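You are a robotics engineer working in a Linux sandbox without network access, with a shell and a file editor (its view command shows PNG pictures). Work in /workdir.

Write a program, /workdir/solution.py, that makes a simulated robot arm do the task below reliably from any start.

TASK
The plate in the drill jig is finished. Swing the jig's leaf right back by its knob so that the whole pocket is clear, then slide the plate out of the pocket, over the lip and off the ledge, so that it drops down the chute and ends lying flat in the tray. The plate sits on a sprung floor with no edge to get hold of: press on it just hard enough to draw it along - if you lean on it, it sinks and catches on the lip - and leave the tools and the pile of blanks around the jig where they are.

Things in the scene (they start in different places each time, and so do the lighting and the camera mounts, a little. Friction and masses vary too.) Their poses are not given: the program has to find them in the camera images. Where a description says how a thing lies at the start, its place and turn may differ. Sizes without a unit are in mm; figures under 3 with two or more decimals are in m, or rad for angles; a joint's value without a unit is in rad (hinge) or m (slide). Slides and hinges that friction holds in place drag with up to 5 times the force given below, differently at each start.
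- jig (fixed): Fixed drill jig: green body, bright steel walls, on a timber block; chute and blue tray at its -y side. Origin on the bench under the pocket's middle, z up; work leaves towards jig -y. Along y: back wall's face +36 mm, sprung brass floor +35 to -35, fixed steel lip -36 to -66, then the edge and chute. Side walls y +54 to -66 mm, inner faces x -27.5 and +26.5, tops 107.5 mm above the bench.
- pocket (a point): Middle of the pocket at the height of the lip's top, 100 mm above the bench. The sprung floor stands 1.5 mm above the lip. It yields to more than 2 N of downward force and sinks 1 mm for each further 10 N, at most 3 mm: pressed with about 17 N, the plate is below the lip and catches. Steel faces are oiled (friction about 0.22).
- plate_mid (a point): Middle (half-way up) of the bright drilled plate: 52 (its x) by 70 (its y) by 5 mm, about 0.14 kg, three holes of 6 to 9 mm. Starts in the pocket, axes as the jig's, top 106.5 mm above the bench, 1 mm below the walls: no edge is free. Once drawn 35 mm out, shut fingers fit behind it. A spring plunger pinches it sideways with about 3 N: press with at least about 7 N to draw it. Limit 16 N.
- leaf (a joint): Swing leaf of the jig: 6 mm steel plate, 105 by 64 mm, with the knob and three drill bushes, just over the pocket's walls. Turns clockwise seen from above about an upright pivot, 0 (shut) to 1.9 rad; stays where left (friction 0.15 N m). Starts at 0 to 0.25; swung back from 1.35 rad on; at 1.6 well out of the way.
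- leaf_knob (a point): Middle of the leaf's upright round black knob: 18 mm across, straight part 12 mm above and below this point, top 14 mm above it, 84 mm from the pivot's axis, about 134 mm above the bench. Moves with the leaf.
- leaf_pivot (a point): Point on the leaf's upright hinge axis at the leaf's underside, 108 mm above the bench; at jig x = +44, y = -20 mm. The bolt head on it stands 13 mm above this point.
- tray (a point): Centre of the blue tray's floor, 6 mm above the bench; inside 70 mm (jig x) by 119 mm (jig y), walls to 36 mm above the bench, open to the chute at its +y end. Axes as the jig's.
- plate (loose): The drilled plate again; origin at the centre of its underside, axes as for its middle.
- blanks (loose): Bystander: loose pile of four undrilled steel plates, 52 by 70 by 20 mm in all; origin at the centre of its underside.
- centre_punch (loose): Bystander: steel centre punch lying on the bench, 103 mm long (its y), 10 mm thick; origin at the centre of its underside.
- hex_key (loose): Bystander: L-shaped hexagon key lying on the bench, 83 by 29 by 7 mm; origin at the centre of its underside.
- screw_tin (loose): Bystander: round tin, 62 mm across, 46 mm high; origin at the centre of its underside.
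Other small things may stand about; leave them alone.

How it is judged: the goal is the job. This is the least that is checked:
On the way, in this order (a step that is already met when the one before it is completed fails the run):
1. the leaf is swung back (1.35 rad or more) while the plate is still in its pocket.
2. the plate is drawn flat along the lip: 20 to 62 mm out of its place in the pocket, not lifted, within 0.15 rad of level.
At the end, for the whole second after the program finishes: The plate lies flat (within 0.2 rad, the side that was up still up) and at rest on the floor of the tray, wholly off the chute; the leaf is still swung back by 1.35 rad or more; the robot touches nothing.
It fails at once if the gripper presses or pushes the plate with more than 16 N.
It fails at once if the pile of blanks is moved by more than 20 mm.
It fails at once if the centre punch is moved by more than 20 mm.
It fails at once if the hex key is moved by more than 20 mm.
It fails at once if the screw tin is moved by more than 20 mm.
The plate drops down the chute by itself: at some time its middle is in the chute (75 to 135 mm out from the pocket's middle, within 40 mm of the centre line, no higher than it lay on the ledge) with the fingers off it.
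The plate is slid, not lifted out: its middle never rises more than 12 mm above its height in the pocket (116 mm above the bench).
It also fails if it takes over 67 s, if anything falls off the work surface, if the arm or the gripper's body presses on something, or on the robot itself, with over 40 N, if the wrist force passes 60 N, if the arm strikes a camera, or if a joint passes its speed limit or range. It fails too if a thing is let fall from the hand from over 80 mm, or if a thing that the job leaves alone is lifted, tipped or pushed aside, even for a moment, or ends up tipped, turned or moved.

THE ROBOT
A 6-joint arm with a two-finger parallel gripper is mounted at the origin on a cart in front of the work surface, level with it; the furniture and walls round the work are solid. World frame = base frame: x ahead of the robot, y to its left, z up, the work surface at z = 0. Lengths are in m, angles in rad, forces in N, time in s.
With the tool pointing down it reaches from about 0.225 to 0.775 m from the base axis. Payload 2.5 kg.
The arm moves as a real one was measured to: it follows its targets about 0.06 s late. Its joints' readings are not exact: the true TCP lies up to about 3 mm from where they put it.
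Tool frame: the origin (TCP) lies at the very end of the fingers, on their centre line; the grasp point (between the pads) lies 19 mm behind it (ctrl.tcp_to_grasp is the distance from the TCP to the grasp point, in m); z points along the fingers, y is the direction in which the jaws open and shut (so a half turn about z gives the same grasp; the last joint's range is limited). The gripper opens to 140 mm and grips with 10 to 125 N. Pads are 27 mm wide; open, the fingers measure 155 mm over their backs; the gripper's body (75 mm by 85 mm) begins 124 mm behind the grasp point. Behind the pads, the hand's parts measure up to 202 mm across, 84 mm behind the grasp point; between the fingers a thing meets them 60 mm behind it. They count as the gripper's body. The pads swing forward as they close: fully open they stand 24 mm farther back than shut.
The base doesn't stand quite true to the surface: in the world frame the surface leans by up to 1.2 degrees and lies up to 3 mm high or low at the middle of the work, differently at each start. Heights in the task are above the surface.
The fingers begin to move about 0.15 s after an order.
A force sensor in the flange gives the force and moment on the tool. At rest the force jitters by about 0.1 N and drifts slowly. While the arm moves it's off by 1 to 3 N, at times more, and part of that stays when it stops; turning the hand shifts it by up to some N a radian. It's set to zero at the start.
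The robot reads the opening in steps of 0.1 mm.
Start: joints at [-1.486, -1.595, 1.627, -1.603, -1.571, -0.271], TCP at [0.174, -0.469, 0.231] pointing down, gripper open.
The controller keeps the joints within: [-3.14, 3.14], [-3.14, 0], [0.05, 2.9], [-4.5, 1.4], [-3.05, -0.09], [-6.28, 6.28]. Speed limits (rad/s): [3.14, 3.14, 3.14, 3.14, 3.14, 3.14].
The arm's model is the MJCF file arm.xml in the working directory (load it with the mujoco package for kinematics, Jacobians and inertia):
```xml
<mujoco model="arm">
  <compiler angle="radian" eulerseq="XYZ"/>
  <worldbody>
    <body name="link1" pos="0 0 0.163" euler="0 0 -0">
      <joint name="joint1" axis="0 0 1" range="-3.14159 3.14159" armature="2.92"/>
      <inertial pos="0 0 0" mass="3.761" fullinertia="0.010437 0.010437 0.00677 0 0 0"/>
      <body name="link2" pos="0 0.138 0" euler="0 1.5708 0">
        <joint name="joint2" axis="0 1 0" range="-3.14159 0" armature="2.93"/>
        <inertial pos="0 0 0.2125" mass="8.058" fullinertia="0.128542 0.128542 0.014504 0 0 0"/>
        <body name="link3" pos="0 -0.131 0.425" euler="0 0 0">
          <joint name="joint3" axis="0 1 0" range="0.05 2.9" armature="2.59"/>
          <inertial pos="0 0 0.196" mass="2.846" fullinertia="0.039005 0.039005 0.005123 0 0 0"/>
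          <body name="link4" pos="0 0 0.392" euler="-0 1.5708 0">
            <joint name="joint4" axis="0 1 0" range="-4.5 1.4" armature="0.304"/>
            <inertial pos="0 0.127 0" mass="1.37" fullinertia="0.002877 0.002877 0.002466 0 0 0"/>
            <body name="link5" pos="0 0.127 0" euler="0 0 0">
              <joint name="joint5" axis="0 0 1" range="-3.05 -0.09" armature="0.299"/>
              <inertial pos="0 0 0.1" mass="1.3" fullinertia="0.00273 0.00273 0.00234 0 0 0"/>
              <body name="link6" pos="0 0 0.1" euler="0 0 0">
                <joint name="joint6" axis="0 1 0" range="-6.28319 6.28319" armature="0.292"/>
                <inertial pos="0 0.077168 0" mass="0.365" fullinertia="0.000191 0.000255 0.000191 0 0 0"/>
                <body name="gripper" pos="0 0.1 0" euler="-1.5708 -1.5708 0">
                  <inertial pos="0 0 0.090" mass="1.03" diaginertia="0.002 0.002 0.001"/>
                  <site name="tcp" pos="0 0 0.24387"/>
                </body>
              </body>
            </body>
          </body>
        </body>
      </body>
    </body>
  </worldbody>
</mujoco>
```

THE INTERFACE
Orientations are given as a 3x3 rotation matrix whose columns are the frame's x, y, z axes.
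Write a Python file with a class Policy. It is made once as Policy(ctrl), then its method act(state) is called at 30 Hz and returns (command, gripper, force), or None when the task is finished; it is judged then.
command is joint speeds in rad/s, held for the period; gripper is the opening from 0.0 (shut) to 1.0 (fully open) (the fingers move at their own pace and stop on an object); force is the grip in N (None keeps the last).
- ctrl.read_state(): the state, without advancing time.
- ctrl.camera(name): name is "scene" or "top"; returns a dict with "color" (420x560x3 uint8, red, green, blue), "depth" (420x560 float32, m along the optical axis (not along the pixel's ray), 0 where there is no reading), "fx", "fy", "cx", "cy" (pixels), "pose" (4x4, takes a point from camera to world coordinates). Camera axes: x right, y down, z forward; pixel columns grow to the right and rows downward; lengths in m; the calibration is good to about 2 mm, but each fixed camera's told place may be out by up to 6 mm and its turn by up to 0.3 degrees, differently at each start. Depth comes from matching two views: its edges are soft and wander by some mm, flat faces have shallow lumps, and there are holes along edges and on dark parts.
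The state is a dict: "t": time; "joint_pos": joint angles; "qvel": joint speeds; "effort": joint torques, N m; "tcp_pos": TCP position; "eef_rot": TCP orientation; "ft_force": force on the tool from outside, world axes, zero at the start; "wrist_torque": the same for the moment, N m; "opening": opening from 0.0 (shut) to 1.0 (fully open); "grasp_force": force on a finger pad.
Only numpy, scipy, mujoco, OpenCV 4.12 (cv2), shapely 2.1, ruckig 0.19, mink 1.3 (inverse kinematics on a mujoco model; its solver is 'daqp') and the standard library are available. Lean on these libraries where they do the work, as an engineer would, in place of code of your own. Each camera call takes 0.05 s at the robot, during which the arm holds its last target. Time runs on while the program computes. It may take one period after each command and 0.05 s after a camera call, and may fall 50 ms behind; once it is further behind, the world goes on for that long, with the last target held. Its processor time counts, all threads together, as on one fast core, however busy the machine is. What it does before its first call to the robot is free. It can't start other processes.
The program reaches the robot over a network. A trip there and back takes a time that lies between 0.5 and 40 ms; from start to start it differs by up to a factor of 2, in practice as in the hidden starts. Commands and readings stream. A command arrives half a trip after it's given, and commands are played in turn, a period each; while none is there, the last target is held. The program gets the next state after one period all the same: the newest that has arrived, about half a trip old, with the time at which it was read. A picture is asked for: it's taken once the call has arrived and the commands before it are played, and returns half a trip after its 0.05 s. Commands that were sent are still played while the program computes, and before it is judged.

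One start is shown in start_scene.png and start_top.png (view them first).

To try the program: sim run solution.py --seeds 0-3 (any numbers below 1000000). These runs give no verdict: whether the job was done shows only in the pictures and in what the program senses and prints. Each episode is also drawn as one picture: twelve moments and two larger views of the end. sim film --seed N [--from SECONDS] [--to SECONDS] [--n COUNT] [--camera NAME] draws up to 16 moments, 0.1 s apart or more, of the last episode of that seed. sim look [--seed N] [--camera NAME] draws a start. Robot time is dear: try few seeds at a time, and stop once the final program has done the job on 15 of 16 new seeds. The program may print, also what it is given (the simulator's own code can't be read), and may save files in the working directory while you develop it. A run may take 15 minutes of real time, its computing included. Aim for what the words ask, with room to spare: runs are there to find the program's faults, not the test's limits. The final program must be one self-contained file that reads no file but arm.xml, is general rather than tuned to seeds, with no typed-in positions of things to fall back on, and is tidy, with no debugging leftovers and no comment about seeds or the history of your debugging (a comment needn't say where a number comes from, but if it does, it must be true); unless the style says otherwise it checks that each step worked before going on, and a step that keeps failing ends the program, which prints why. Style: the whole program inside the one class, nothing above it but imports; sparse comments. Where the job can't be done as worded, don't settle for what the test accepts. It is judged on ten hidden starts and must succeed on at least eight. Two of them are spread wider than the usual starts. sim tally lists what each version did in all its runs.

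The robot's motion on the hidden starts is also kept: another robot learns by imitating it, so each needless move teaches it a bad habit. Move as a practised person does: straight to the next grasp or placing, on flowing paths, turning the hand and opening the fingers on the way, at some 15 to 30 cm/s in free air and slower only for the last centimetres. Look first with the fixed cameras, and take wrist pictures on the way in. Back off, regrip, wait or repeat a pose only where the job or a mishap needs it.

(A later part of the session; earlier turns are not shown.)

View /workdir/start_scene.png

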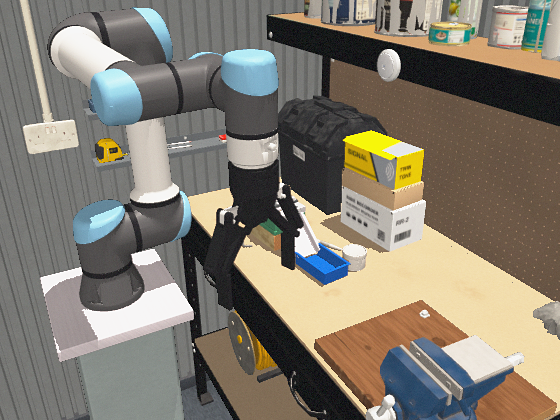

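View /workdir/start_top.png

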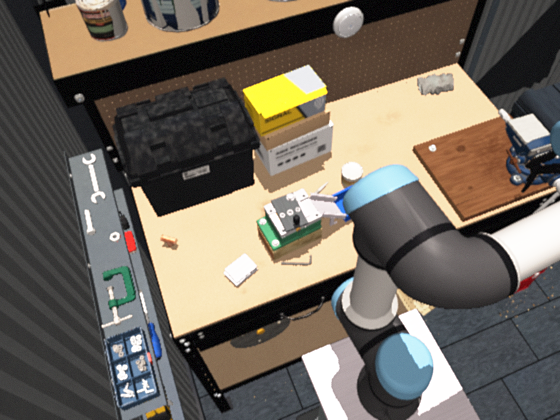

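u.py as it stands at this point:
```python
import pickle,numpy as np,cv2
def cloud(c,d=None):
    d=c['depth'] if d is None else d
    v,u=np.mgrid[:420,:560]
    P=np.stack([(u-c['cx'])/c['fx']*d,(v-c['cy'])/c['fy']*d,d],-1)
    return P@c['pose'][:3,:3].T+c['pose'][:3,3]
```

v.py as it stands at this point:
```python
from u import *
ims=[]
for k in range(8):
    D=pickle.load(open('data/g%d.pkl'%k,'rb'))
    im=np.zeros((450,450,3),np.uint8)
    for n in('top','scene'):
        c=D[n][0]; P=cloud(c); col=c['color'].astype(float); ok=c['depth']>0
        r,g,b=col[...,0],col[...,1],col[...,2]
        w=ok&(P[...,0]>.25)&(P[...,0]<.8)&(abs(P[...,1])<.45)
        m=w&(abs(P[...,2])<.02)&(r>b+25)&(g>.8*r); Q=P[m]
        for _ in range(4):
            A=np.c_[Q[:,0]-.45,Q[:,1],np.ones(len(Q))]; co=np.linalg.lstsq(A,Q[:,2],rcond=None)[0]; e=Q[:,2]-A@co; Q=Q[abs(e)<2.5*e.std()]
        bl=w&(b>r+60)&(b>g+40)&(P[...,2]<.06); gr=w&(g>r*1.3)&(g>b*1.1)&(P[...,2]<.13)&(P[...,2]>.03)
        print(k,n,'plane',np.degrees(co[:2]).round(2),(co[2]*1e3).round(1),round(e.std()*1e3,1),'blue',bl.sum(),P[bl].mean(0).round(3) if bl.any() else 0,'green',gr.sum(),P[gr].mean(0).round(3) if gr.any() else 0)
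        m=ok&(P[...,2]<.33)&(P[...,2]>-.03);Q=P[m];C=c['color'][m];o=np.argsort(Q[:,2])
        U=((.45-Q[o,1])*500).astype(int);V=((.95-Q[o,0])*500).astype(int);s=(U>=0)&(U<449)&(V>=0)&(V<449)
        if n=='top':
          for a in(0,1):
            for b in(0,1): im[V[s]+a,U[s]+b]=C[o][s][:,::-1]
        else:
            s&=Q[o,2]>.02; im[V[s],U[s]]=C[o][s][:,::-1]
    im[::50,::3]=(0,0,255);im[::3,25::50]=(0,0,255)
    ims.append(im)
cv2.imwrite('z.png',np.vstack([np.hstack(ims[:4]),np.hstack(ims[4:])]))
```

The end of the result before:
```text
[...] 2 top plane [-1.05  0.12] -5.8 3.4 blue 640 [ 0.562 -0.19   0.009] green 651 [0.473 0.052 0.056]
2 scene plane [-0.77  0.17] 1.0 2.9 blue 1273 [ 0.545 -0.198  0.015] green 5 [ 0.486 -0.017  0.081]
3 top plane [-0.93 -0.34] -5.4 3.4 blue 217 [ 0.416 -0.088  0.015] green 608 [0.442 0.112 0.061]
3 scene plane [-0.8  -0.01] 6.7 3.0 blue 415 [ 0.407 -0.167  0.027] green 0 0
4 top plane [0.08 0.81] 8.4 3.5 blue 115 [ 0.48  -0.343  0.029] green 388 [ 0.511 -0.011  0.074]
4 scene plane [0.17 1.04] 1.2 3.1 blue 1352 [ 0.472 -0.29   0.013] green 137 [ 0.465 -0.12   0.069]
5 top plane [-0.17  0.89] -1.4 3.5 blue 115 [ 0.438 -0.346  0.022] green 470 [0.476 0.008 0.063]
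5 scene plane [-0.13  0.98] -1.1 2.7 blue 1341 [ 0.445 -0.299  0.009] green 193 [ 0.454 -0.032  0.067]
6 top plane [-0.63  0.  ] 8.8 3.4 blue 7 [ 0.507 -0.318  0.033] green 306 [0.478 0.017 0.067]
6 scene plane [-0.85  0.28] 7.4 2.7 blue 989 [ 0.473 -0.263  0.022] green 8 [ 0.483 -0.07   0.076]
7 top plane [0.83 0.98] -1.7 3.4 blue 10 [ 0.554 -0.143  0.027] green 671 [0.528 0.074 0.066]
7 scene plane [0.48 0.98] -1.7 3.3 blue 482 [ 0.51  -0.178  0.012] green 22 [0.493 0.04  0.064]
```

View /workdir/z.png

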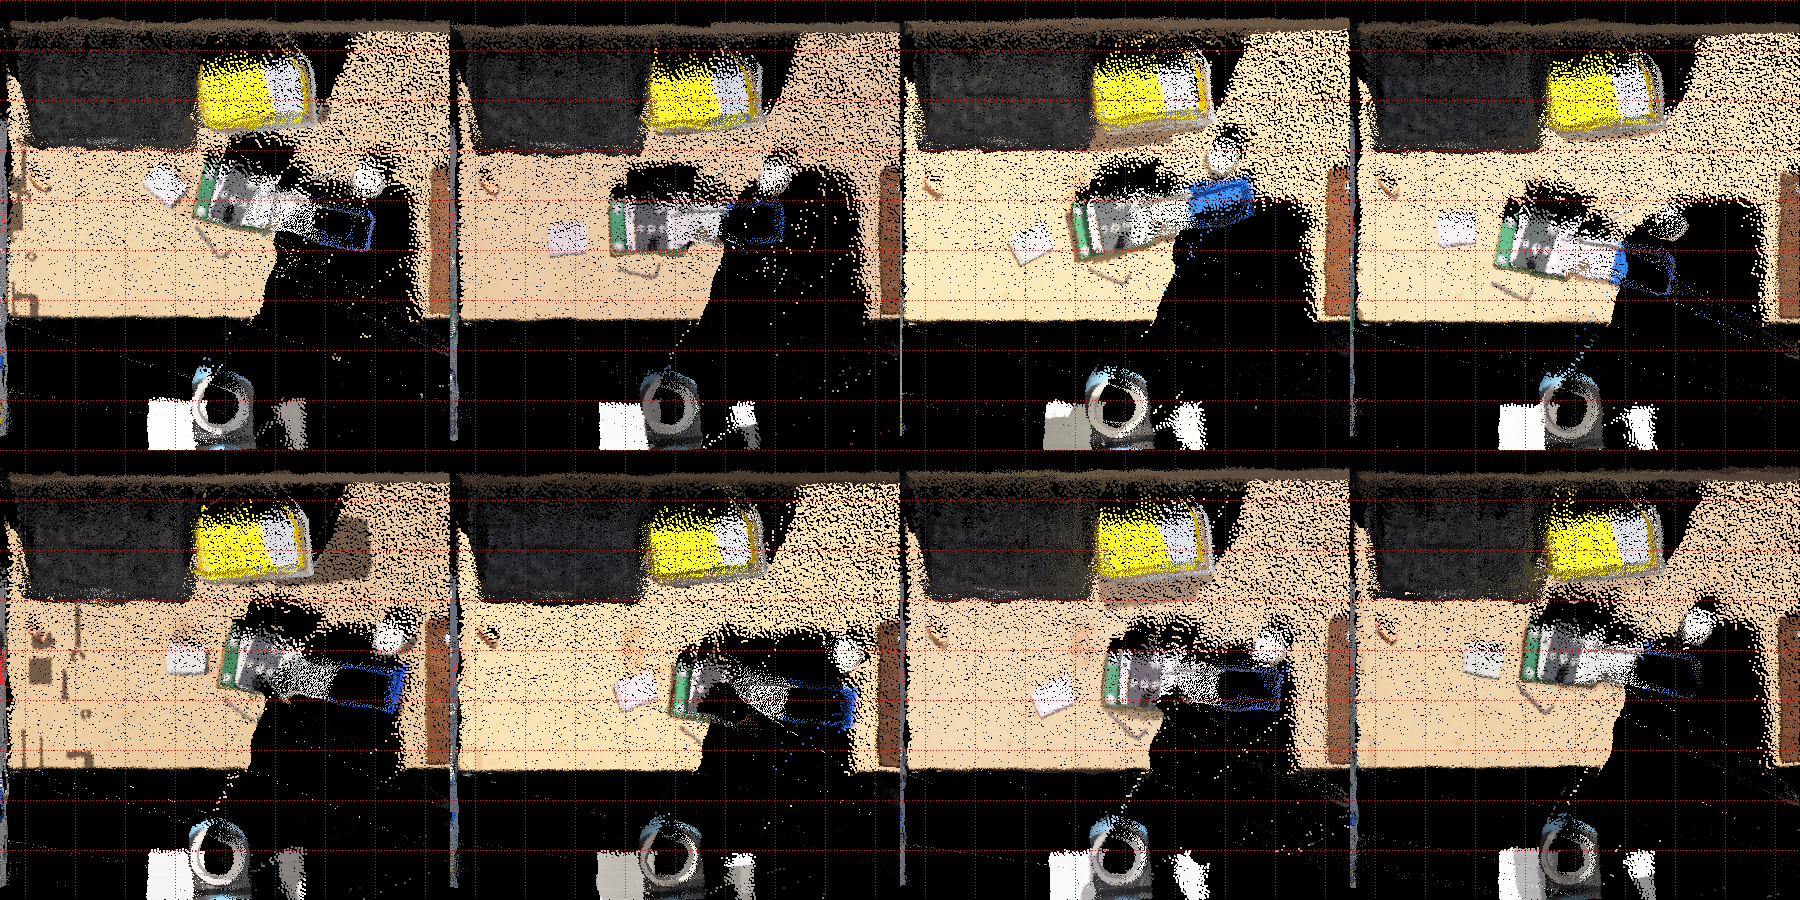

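```bash
cd /workdir; cat > e1.py <<'E'
import numpy as np, pickle, os, mujoco
from scipy.spatial.transform import Rotation as Ro
class Policy:
    def __init__(s, ctrl):
        s.m=mujoco.MjModel.from_xml_path('arm.xml'); s.d=mujoco.MjData(s.m)
        s.c=ctrl; s.g=s.run(); s.log=[]; s.D={}; s.open=1.
    def ik(s,p,yaw):
        R=np.array([[-np.sin(yaw),np.cos(yaw),0],[np.cos(yaw),np.sin(yaw),0],[0,0,-1]])
        q=s.q.copy()
        for _ in range(4):
            s.d.qpos[:]=q; mujoco.mj_kinematics(s.m,s.d); mujoco.mj_comPos(s.m,s.d)
            J=np.zeros((6,6)); mujoco.mj_jacSite(s.m,s.d,J[:3],J[3:],0)
            e=np.r_[p-s.d.site_xpos[0],Ro.from_matrix(R@s.d.site_xmat[0].reshape(3,3).T).as_rotvec()]
            q+=np.linalg.solve(J,e)
        return q
    def move(s,b,T):
        a=s.x.copy(); n=int(T*30)
        for i in range(1,n+1):
            u=i/n; s.x=a+(np.array(b)-a)*u**3*(10-15*u+6*u*u); yield
    def run(s):
        st=s.st; s.q=st['joint_pos'].copy(); R=st['eef_rot']; y0=np.arctan2(R[1,1],R[0,1]); s.x=np.r_[st['tcp_pos'],y0]
        s.D['start']={n:s.c.camera(n) for n in('top','scene')}
        s.open=.4
        yield from s.move([.43,-.08,.25,y0-.7],2.4)
        yield from s.move(s.x,.3)
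        s.D['a']={n:[s.c.camera(n) for _ in range(2)] for n in('top','scene')}
        yield from s.move([.45,.0,.20,y0-.7],1.)
        yield from s.move(s.x,.5)
        s.D['b']={n:s.c.camera(n) for n in('top','scene')}
        s.open=0
        yield from s.move([.52,.06,.20,y0-2.3],2.)
        yield from s.move(s.x,.5)
        yield from s.move(s.x+[0,0,-.01,0],1.5)
        yield from s.move(s.x+[0,-.08,0,0],3.)
        yield from s.move(s.x,.7)
        s.D['c']={n:s.c.camera(n) for n in('top','scene')}
        s.D['log']=s.log
        pickle.dump(s.D,open('data/h%d.pkl'%(abs(hash(s.D['c']['top']['pose'].tobytes()))%10000),'wb'))
    def act(s,st):
        s.st=st
        try: next(s.g)
        except StopIteration: return None
        q=s.ik(s.x[:3],s.x[3]); v=(q-s.q)*30; s.log.append((st,s.q.copy(),s.x.copy())); s.q=q
        return v,s.open,20
E
sim run e1.py --seeds 2-5; ls data pics
```

```text
seed 2: ran (13.72 s)
  peaks (forces smoothed over 0.04 s; joint_speed as a share of its limit): {'wrist_N': 0.76, 'joint_speed': 0.52}
seed 3: ran (13.71 s)
  peaks (forces smoothed over 0.04 s; joint_speed as a share of its limit): {'wrist_N': 0.76, 'joint_speed': 0.52}
seed 4: ran (13.71 s)
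  peaks (forces smoothed over 0.04 s; joint_speed as a share of its limit): {'wrist_N': 0.76, 'joint_speed': 0.52}
seed 5: ran (13.71 s)
  peaks (forces smoothed over 0.04 s; joint_speed as a share of its limit): {'wrist_N': 0.76, 'joint_speed': 0.52}
seed 2 drawn, picture: /workdir/pics/film_12_2.png
seed 3 drawn, picture: /workdir/pics/film_12_3.png
seed 4 drawn, picture: /workdir/pics/film_12_4.png
seed 5 drawn, picture: /workdir/pics/film_12_5.png
4 run
data:
g0.pkl
g1.pkl
g2.pkl
g3.pkl
g4.pkl
g5.pkl
g6.pkl
g7.pkl
h3752.pkl
h611.pkl
h6822.pkl
h7710.pkl

pics:
film_12_2.png
film_12_3.png
film_12_4.png
film_12_5.png
```

```bash
cd /workdir; cat > v.py <<'E'
from u import *
import glob
rows=[]
for f in sorted(glob.glob('data/h*.pkl')):
    D=pickle.load(open(f,'rb'))
    r=[]
    for c in (D['a']['top'][0],D['b']['top'],D['c']['top'],D['a']['scene'][0],D['b']['scene'],D['c']['scene']):
        p=np.linalg.inv(c['pose'])@[.48,-.08,.08,1];u=int(p[0]/p[2]*c['fx']+c['cx']);v=int(p[1]/p[2]*c['fy']+c['cy'])
        r.append(cv2.resize(c['color'][v-80:v+80,u-80:u+80,::-1],None,fx=2,fy=2,interpolation=cv2.INTER_CUBIC))
    rows.append(np.hstack(r))
cv2.imwrite('z.png',np.vstack(rows))
import matplotlib; matplotlib.use('Agg'); import matplotlib.pyplot as pl
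fig,ax=pl.subplots(4,3,figsize=(18,12))
for i,f in enumerate(sorted(glob.glob('data/h*.pkl'))):
    L=pickle.load(open(f,'rb'))['log']; t=[l[0]['t'] for l in L]
    ax[i,0].plot(t,[l[0]['ft_force'] for l in L]);ax[i,0].grid()
    ax[i,1].plot(t,[(l[0]['tcp_pos']-l[2][:3])*1e3 for l in L]);ax[i,1].set_ylim(-6,6);ax[i,1].grid()
    ax[i,2].plot(t,[l[0]['opening'] for l in L]);ax[i,2].plot(t,[l[0]['wrist_torque'] for l in L])
pl.savefig('p.png')
E
python v.py
```

View /workdir/z.png

View /workdir/pics/film_12_2.png

```text
Traceback (most recent call last):
  File "/workdir/v.py", line 12, in <module>
    import matplotlib; matplotlib.use('Agg'); import matplotlib.pyplot as pl
    ^^^^^^^^^^^^^^^^^
ModuleNotFoundError: No module named 'matplotlib'
```

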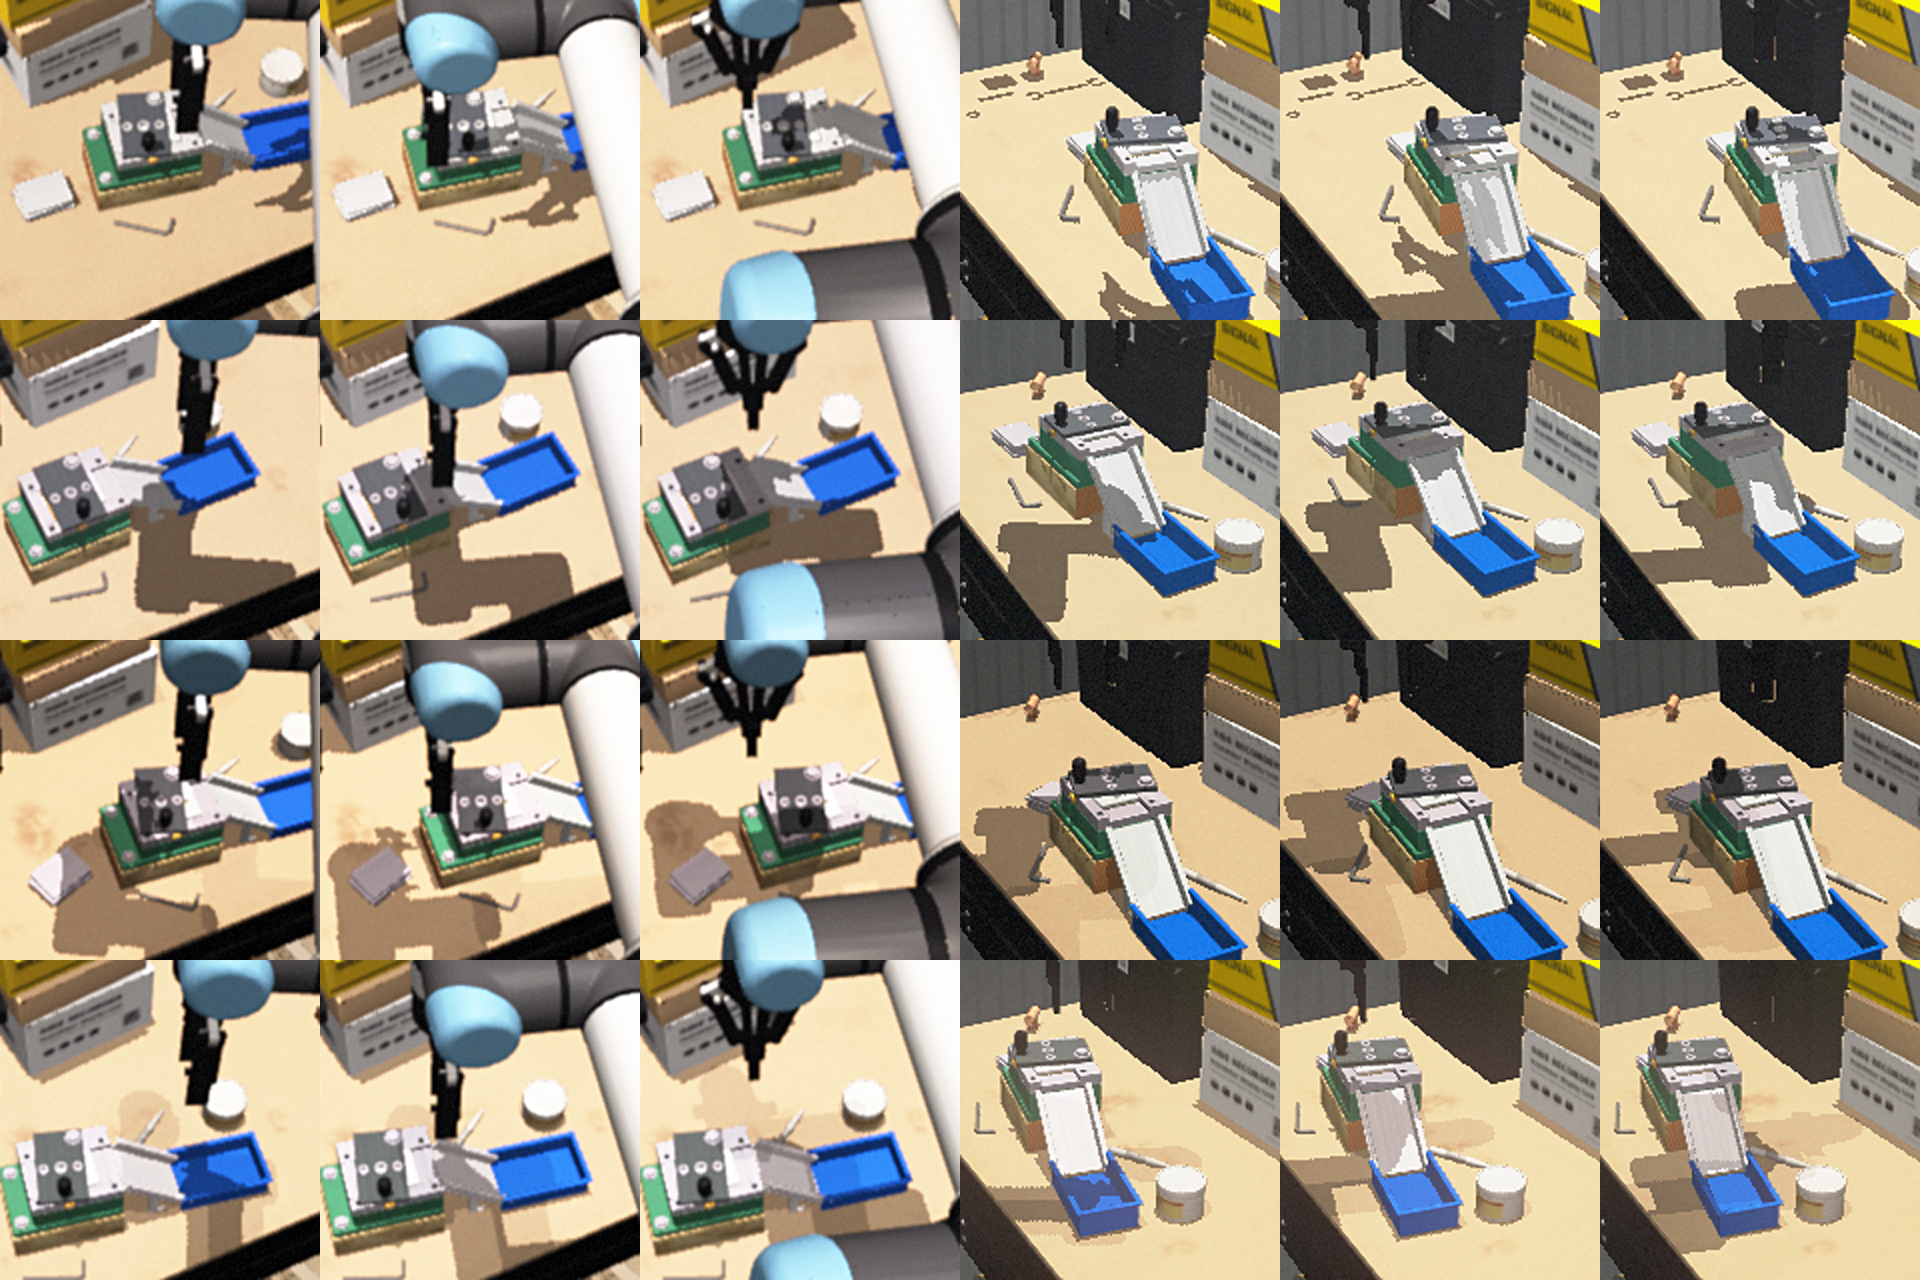

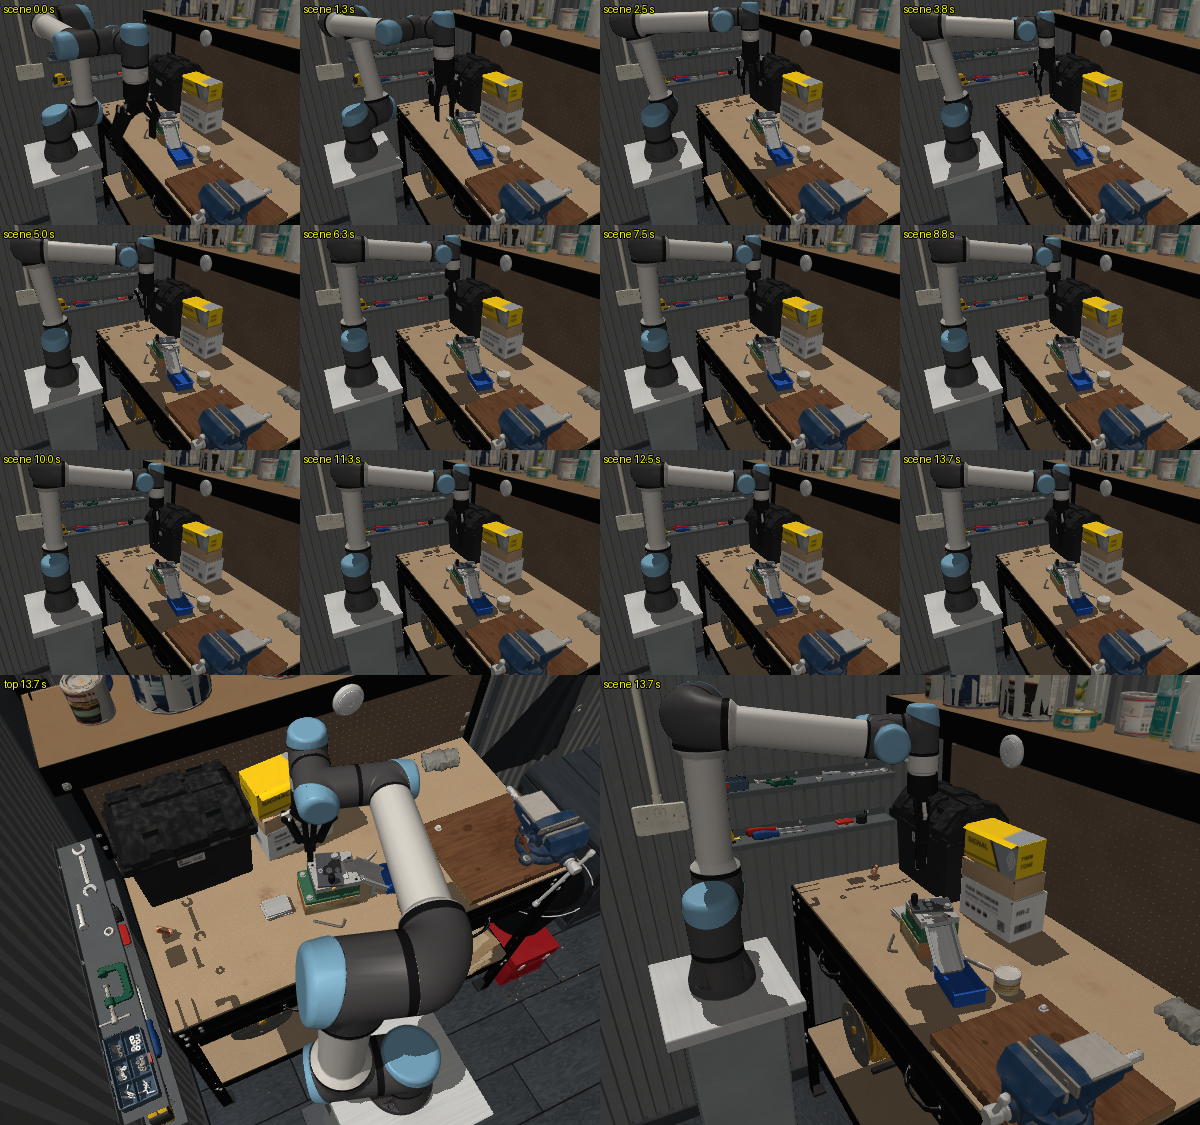

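```bash
cd /workdir; cat >> u.py <<'E'
def plot(t,Y,title='',lim=None,w=620,h=300):
    t=np.array(t);Y=np.array(Y,float).reshape(len(t),-1);im=np.full((h,w,3),255,np.uint8)
    lo,hi=lim or (np.nanmin(Y),np.nanmax(Y)+1e-9)
    X=lambda a:(40+(a-t[0])/(t[-1]-t[0])*(w-45)); Z=lambda a:(h-18-(a-lo)/(hi-lo)*(h-36))
    def ticks(a,b):
        s=10**np.floor(np.log10((b-a)/4));s*=1 if (b-a)/s<12 else 2 if (b-a)/s<22 else 5
        return np.arange(np.ceil(a/s)*s,b+1e-9,s)
    for a in ticks(lo,hi): cv2.line(im,(40,int(Z(a))),(w,int(Z(a))),(215,)*3);cv2.putText(im,'%g'%round(a,4),(0,int(Z(a))+4),0,.38,(0,0,0))
    for a in ticks(t[0],t[-1]): cv2.line(im,(int(X(a)),18),(int(X(a)),h-18),(215,)*3);cv2.putText(im,'%g'%round(a,4),(int(X(a))-6,h-4),0,.38,(0,0,0))
    for y,c in zip(Y.T,[(0,0,220),(0,160,0),(220,0,0),(0,0,0),(200,0,200),(0,180,200)]):
        cv2.polylines(im,[(np.c_[X(t),np.clip(Z(y),0,h)]*8).astype(np.int32)],False,c,1,cv2.LINE_AA,3)
    cv2.putText(im,title,(45,13),0,.45,(0,0,0));return im
E
cat > v.py <<'E'
from u import *
import glob
rows=[]
for i,f in enumerate(sorted(glob.glob('data/h*.pkl'))):
    D=pickle.load(open(f,'rb'));L=D['log']; t=[l[0]['t'] for l in L]
    rows.append(np.hstack([plot(t,[l[0]['ft_force'] for l in L],'F'),plot(t,[(l[0]['tcp_pos']-l[2][:3])*1e3 for l in L],'err',(-6,6)),plot(t,[[*l[0]['wrist_torque'],l[0]['opening']] for l in L],'M,open')]))
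    print(np.diff(t)[[0,1,2,3,79,80,81,82,83]].round(3))
    P=cloud(D['start']['top'])[D['start']['top']['depth']>0]
    for z in np.arange(.1,.8,.05):
        m=(abs(P[:,2]-z)<.025)&(P[:,0]>.56)&(abs(P[:,1]-.05)<.25)
        if m.sum()>30 and i==0: print(round(z,2),np.percentile(P[m,0],2).round(3))
cv2.imwrite('p.png',np.vstack(rows))
E
python v.py
```

View /workdir/p.png

```text
[0.133 0.033 0.033 0.033 0.033 0.033 0.242 0.033 0.033]
0.1 0.564
0.15 0.662
0.2 0.649
0.25 0.651
0.3 0.677
0.45 0.671
0.5 0.642
0.55 0.65
0.6 0.698
0.65 0.697
[0.133 0.033 0.033 0.033 0.033 0.033 0.242 0.033 0.033]
[0.133 0.033 0.033 0.033 0.033 0.033 0.242 0.033 0.033]
[0.133 0.033 0.033 0.033 0.033 0.033 0.242 0.033 0.033]
```

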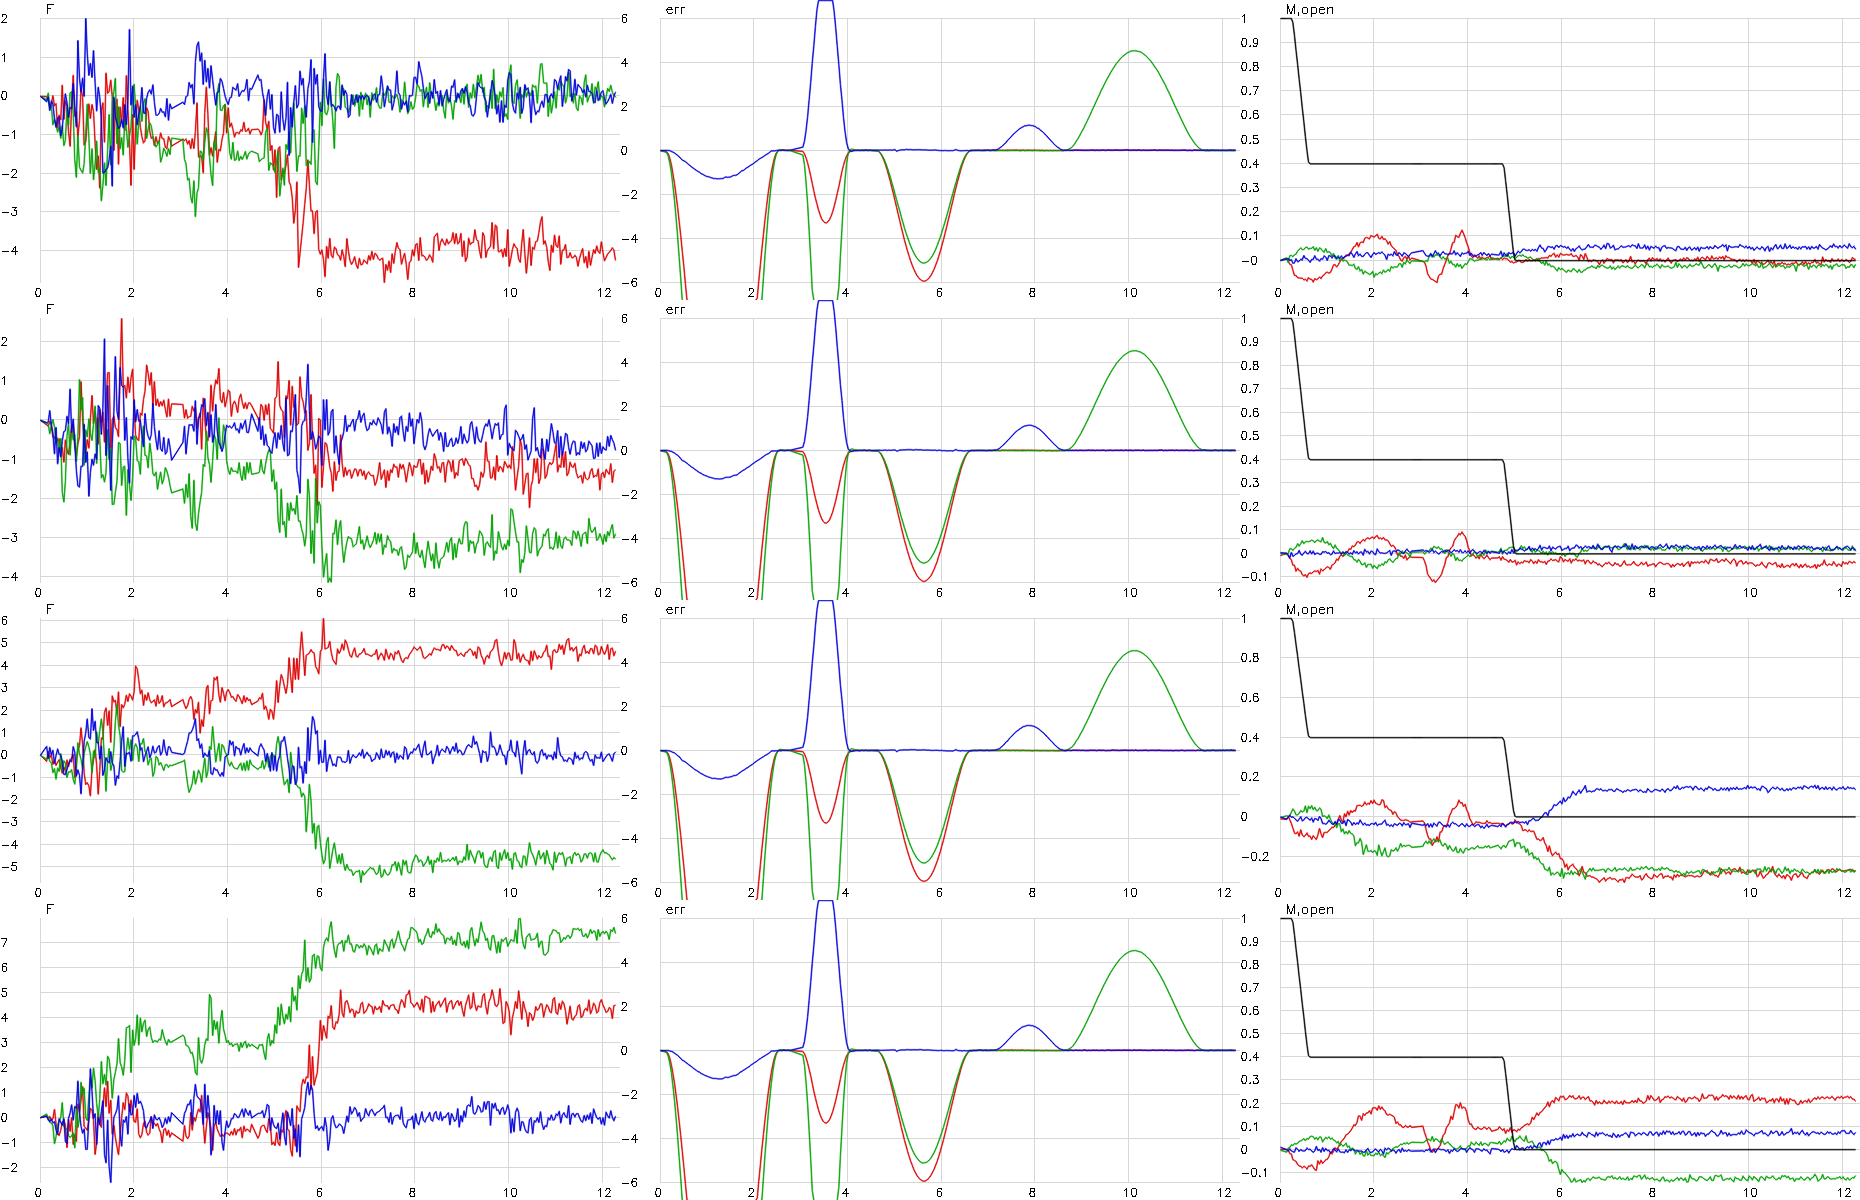

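```bash
cd /workdir; cat > v.py <<'E'
from u import *
import glob
ims=[]
for k in (0,3):
  D=pickle.load(open('data/g%d.pkl'%k,'rb'))
  im=np.full((800,500,3),255,np.uint8); im2=np.full((800,800,3),255,np.uint8)
  for n in('top','scene'):
    c=D[n][0];ok=c['depth']>0;P=cloud(c)[ok];C=c['color'][ok][:,::-1]
    m=(P[:,0]>.45)&(P[:,0]<.95)&(abs(P[:,1]-.05)<.3)&(P[:,2]>0)&(P[:,2]<.8)
    im[799-(P[m,2]*1000).astype(int),((P[m,0]-.45)*1000).astype(int)]=C[m]*.8
    m=(P[:,0]>.6)&(P[:,0]<.69)&(abs(P[:,1])<.4)&(P[:,2]>0)&(P[:,2]<.8)
    im2[799-(P[m,2]*1000).astype(int),((.4-P[m,1])*1000).astype(int)]=C[m]*.8
  for a in (im,im2): a[::50,::4]=(0,0,255);a[::4,::50]=(0,0,255)
  ims.append(np.hstack([im,im2]))
cv2.imwrite('z.png',np.vstack(ims))
rows=[]
for f in sorted(glob.glob('data/h*.pkl'))[1::2]:
    D=pickle.load(open(f,'rb'))
    r=[]
    for cs in (D['a']['top'],D['a']['scene']):
        c=cs[0];p=np.linalg.inv(c['pose'])@[.47,-.03,.06,1];u=int(p[0]/p[2]*c['fx']+c['cx']);v=int(p[1]/p[2]*c['fy']+c['cy'])
        r.append(cv2.resize(np.mean([c['color'] for c in cs],0).astype(np.uint8)[v-55:v+55,u-75:u+75,::-1],None,fx=6,fy=6,interpolation=cv2.INTER_CUBIC))
    rows.append(np.hstack(r))
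cv2.imwrite('p.png',np.vstack(rows))
E
python v.py
```

View /workdir/z.png

View /workdir/p.png

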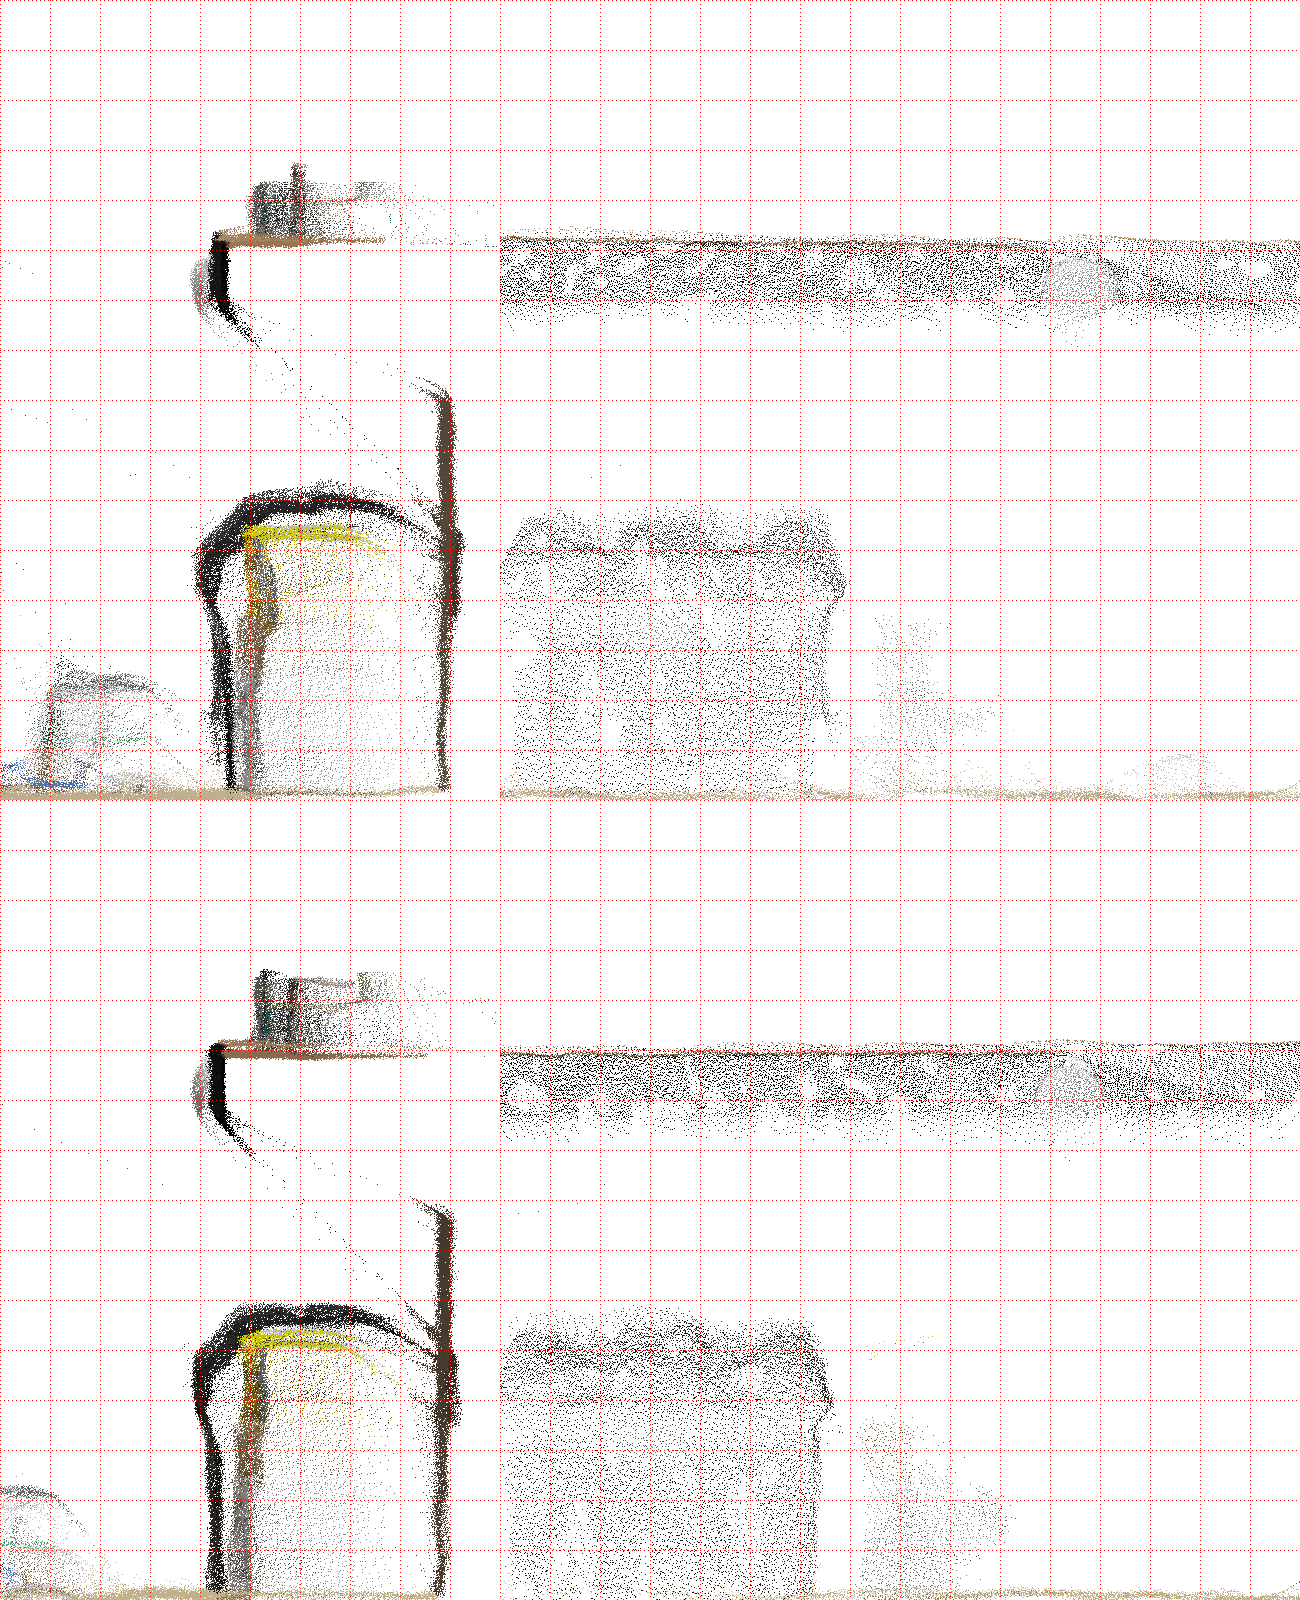

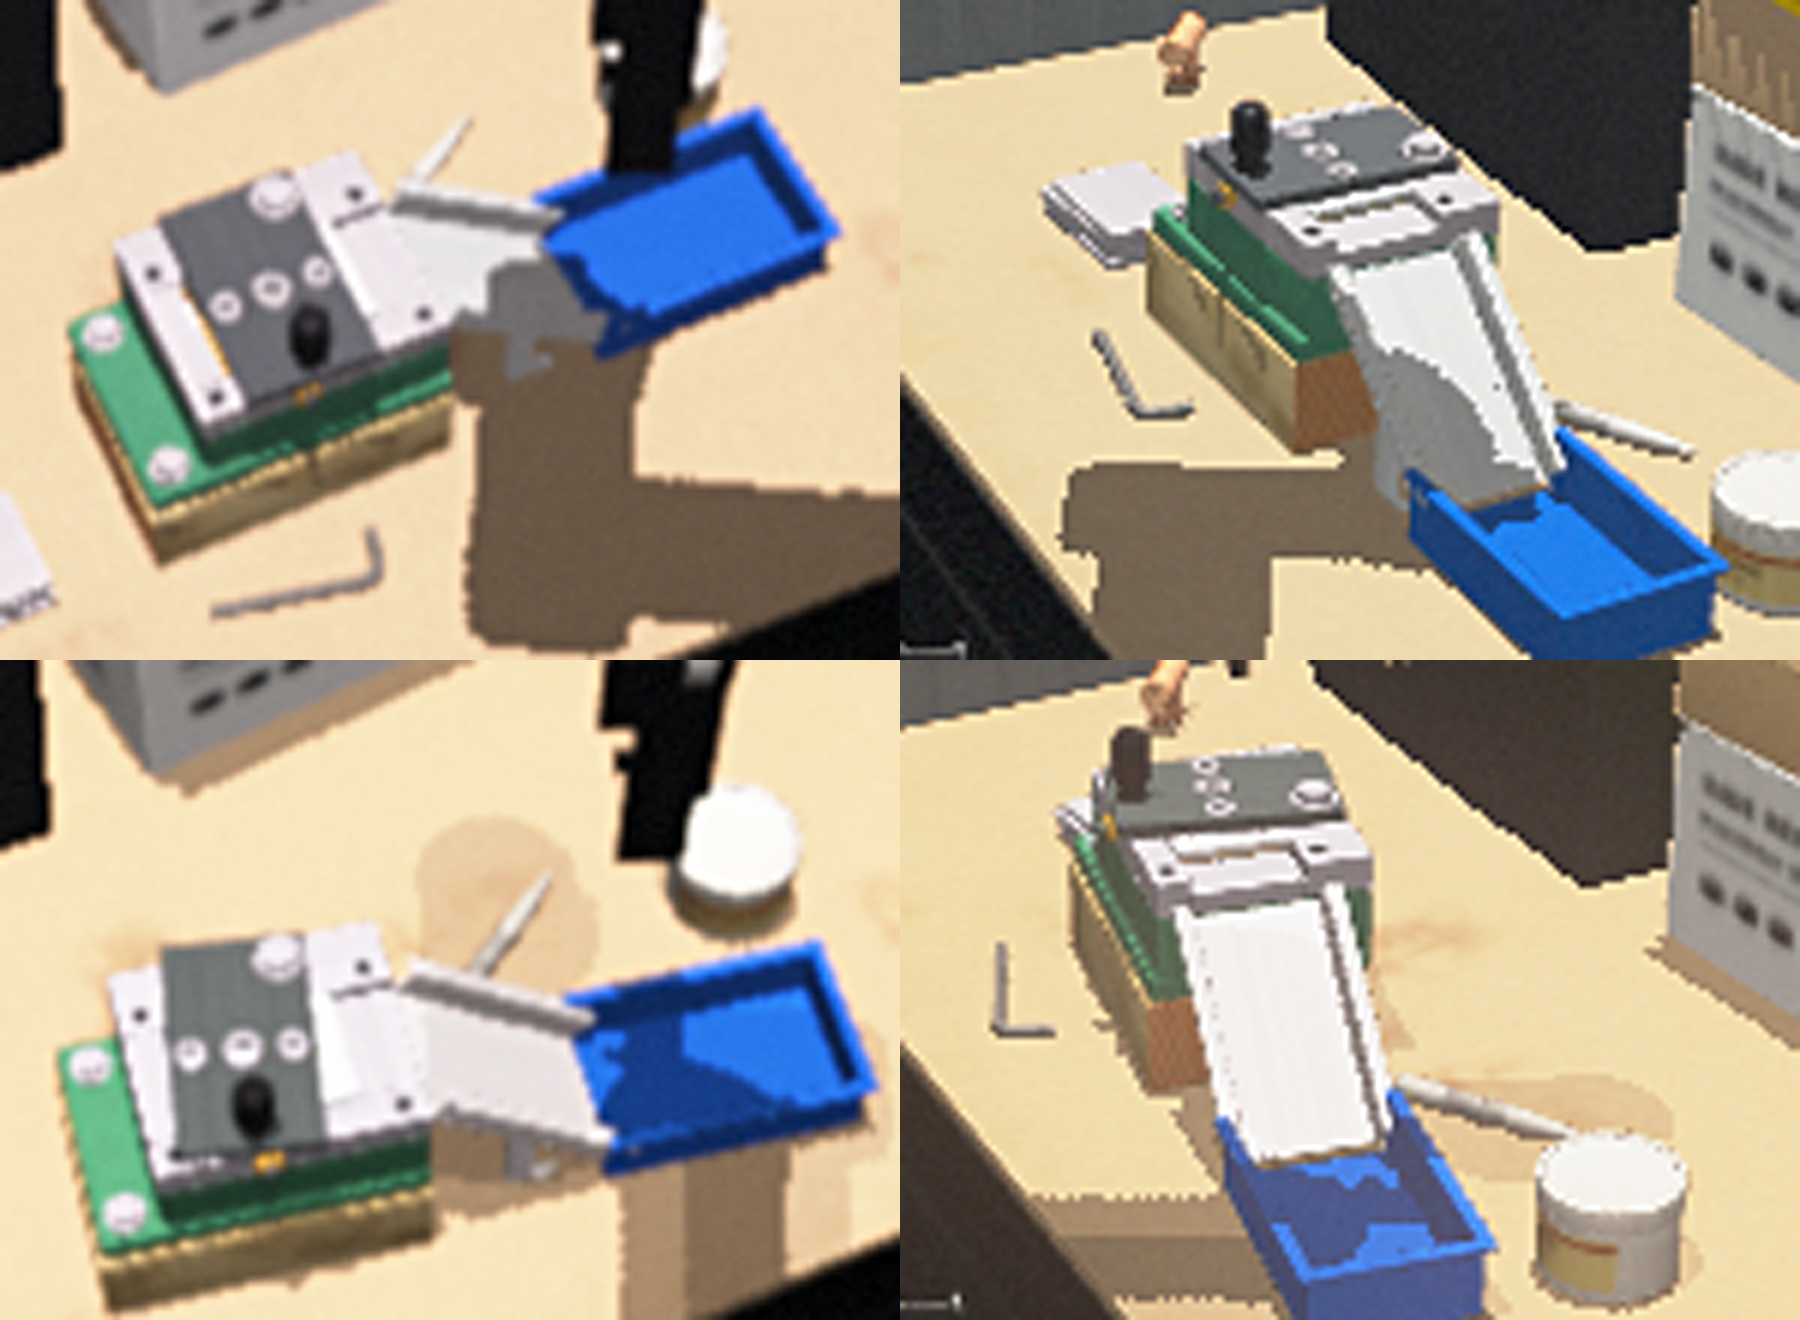

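```bash
cd /workdir; cat >> u.py <<'E'
def plane(c):
    P=cloud(c);col=c['color'].astype(float);r,g,b=col[...,0],col[...,1],col[...,2]
    Q=P[(c['depth']>0)&(P[...,0]>.3)&(P[...,0]<.7)&(abs(P[...,1])<.35)&(abs(P[...,2])<.025)&(r>b+20)&(g>.75*r)]
    for _ in range(5):
        A=np.c_[Q[:,:2],np.ones(len(Q))]; co=np.linalg.lstsq(A,Q[:,2],rcond=None)[0]; e=Q[:,2]-A@co; Q=Q[abs(e)<2.5*e.std()]
    n=np.r_[-co[:2],1];n/=np.linalg.norm(n);x=np.cross([0,1,0],n);x/=np.linalg.norm(x)
    T=np.eye(4);T[:3,:3]=np.c_[x,np.cross(n,x),n];T[2,3]=co[2];return T
E
cat > v.py <<'E'
from u import *
import glob
from scipy.optimize import least_squares
F=sorted(glob.glob('data/h*.pkl'))[1::2]
# name: pixel in each of 4 panels (top0, scene0, top1, scene1)
pts={'bf':[(115,243),None,(108,977),None],'bn':[(213,425),(1185,145),(162,1182),None],'ff':[(355,150),(1498,182),(378,922),(1370,850)],'fn':[(453,322),(1300,252),(432,1113),(1152,890)],
'bolt':[(275,195),(1423,143),(278,956),(1314,790)],'knobtop':[(310,322),(1250,106),(253,1090),(1130,733)],
'g_bf':[(68,322),None,(57,1047),None],'g_bn':[(152,497),(1153,208),(100,1245),(1068,840)],'t_bn':[(162,562),(1147,305),(112,1310),(1070,945)],'t_fn':[(448,440),(1295,450),(433,1235),(1150,1090)],'t_fn_top':[(450,392),(1298,362),(433,1183),(1148,1003)],
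'tr_ff':[(757,107),(1730,568),(821,941),(1497,1247)],'tr_fn':[(843,230),(1562,607),(878,1090),(1305,1282)],'tr_bf':[(532,195),(1562,425),(565,998),(1395,1090)],'tr_bn':[(598,330),(1405,472),(606,1148),(1217,1122)],
'ch_tf':[(400,183),(1468,235),(410,962),(1335,885)],'ch_bf':[(563,208),(1563,465),(597,1015),(1392,1120)],'ch_tn':[None,(1335,268),(445,1107),(1180,908)],'ch_floor_f':[None,(1548,483),None,(1382,1145)],'ch_floor_n':[None,(1455,510),None,(1255,1160)],
'l_bf':[(158,217),None,(163,947),None],'l_ff':[(293,170),(1465,160),(305,932),(1350,812)],'l_fn':[(378,352),(1258,200),(327,1140),(1128,828)],'l_bn':[(247,405),None,(172,1155),None]}
cams=[]
for f in F:
    D=pickle.load(open(f,'rb'))
    for c in (D['a']['top'][0],D['a']['scene'][0]):
        p=np.linalg.inv(c['pose'])@[.47,-.03,.06,1];u=int(p[0]/p[2]*c['fx']+c['cx']);v=int(p[1]/p[2]*c['fy']+c['cy'])
        cams.append((c,u-75,v-55,np.linalg.inv(plane(c))@c['pose']))
names=list(pts)
def res(x):
    r=[];G=dict(zip(names,x[18:].reshape(-1,3)))
    for i,(c,u0,v0,T) in enumerate(cams):
        o=x[3*i:3*i+3];a=x[12+i]
        for n in names:
            if pts[n][i] is None: continue
            g=G[n].copy()
            if n[:2]=='l_' or n=='knobtop':
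                b=-x[16+i//2];d=g[:2]-[.044,-.02];g[:2]=np.array([.044,-.02])+[np.cos(b)*d[0]-np.sin(b)*d[1],np.sin(b)*d[0]+np.cos(b)*d[1]]
            w=o+[np.cos(a)*g[0]-np.sin(a)*g[1],np.sin(a)*g[0]+np.cos(a)*g[1],g[2]];p=np.linalg.inv(T)@np.r_[w,1]
            U,V=pts[n][i];U=(U-900*(i%2)+.5)/6-.5+u0;V=(V-660*(i//2)+.5)/6-.5+v0
            r+=[p[0]/p[2]*c['fx']+c['cx']-U,p[1]/p[2]*c['fy']+c['cy']-V]
        r.append(o[2]*300)
    k=1000
    r+=list((G['bolt']-[.044,-.02,.121])*k)+[(G[n][2]-.1075)*k for n in('bf','bn','ff','fn')]+[(G['bf'][1]-.054)*k,(G['bn'][1]-.054)*k,(G['ff'][1]+.066)*k,(G['fn'][1]+.066)*k,(G['tr_ff'][0]+G['tr_fn'][0])*k,(G['bn'][0]-G['fn'][0])*k,(G['l_ff'][1]-G['l_fn'][1])*k,(G['l_bf'][2]-.114)*k,(G['l_bn'][2]-.114)*k,(G['g_bf'][2]-G['g_bn'][2])*k]
    return r
x0=np.r_[[.47,0,0]*4,np.zeros(6),np.tile([0,0,.08],len(names))]
s=least_squares(res,x0);x=s.x;print(np.std(s.fun),x[:12].reshape(4,3).round(4),x[12:18].round(3))
for n,g in zip(names,x[18:].reshape(-1,3)):print(n,(g*1e3).round(1))
E
python v.py
```

```text
0.4023161229049483 [[ 4.933e-01  4.690e-02 -1.300e-03]
 [ 4.914e-01  5.100e-02  1.000e-04]
 [ 4.494e-01  7.270e-02  2.000e-04]
 [ 4.452e-01  7.100e-02  5.000e-04]] [ 0.043  0.047 -0.189 -0.168  0.061  0.165]
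bf [ 59.1  53.9 107.5]
bn [-43.5  53.4 107.2]
ff [ 58.  -65.6 108.3]
fn [-43.5 -65.7 107.3]
bolt [ 44.2 -19.9 120.6]
knobtop [-36.7  -3.6 145.9]
g_bf [59.  80.7 59.2]
g_bn [-42.9  82.   59.2]
t_bn [-45.9  82.1   2.9]
t_fn [-45.7 -65.    3.1]
t_fn_top [-45.  -64.7  49. ]
tr_ff [  40.9 -274.4   35.7]
tr_fn [ -41.  -273.3   38.8]
tr_bf [  40.5 -150.8   37.5]
tr_bn [ -38.  -146.2   33.8]
ch_tf [ 36.9 -76.7 100.5]
ch_bf [  33.3 -164.1   28.7]
ch_tn [-33.2 -72.9  98.1]
ch_floor_f [  33.7 -153.    11.2]
ch_floor_n [ -32.  -178.2   31.8]
l_bf [ 56.3  31.6 114. ]
l_ff [ 59.9 -32.3 112.5]
l_fn [-43.5 -32.3 112.6]
l_bn [-47.7  31.1 114. ]
```

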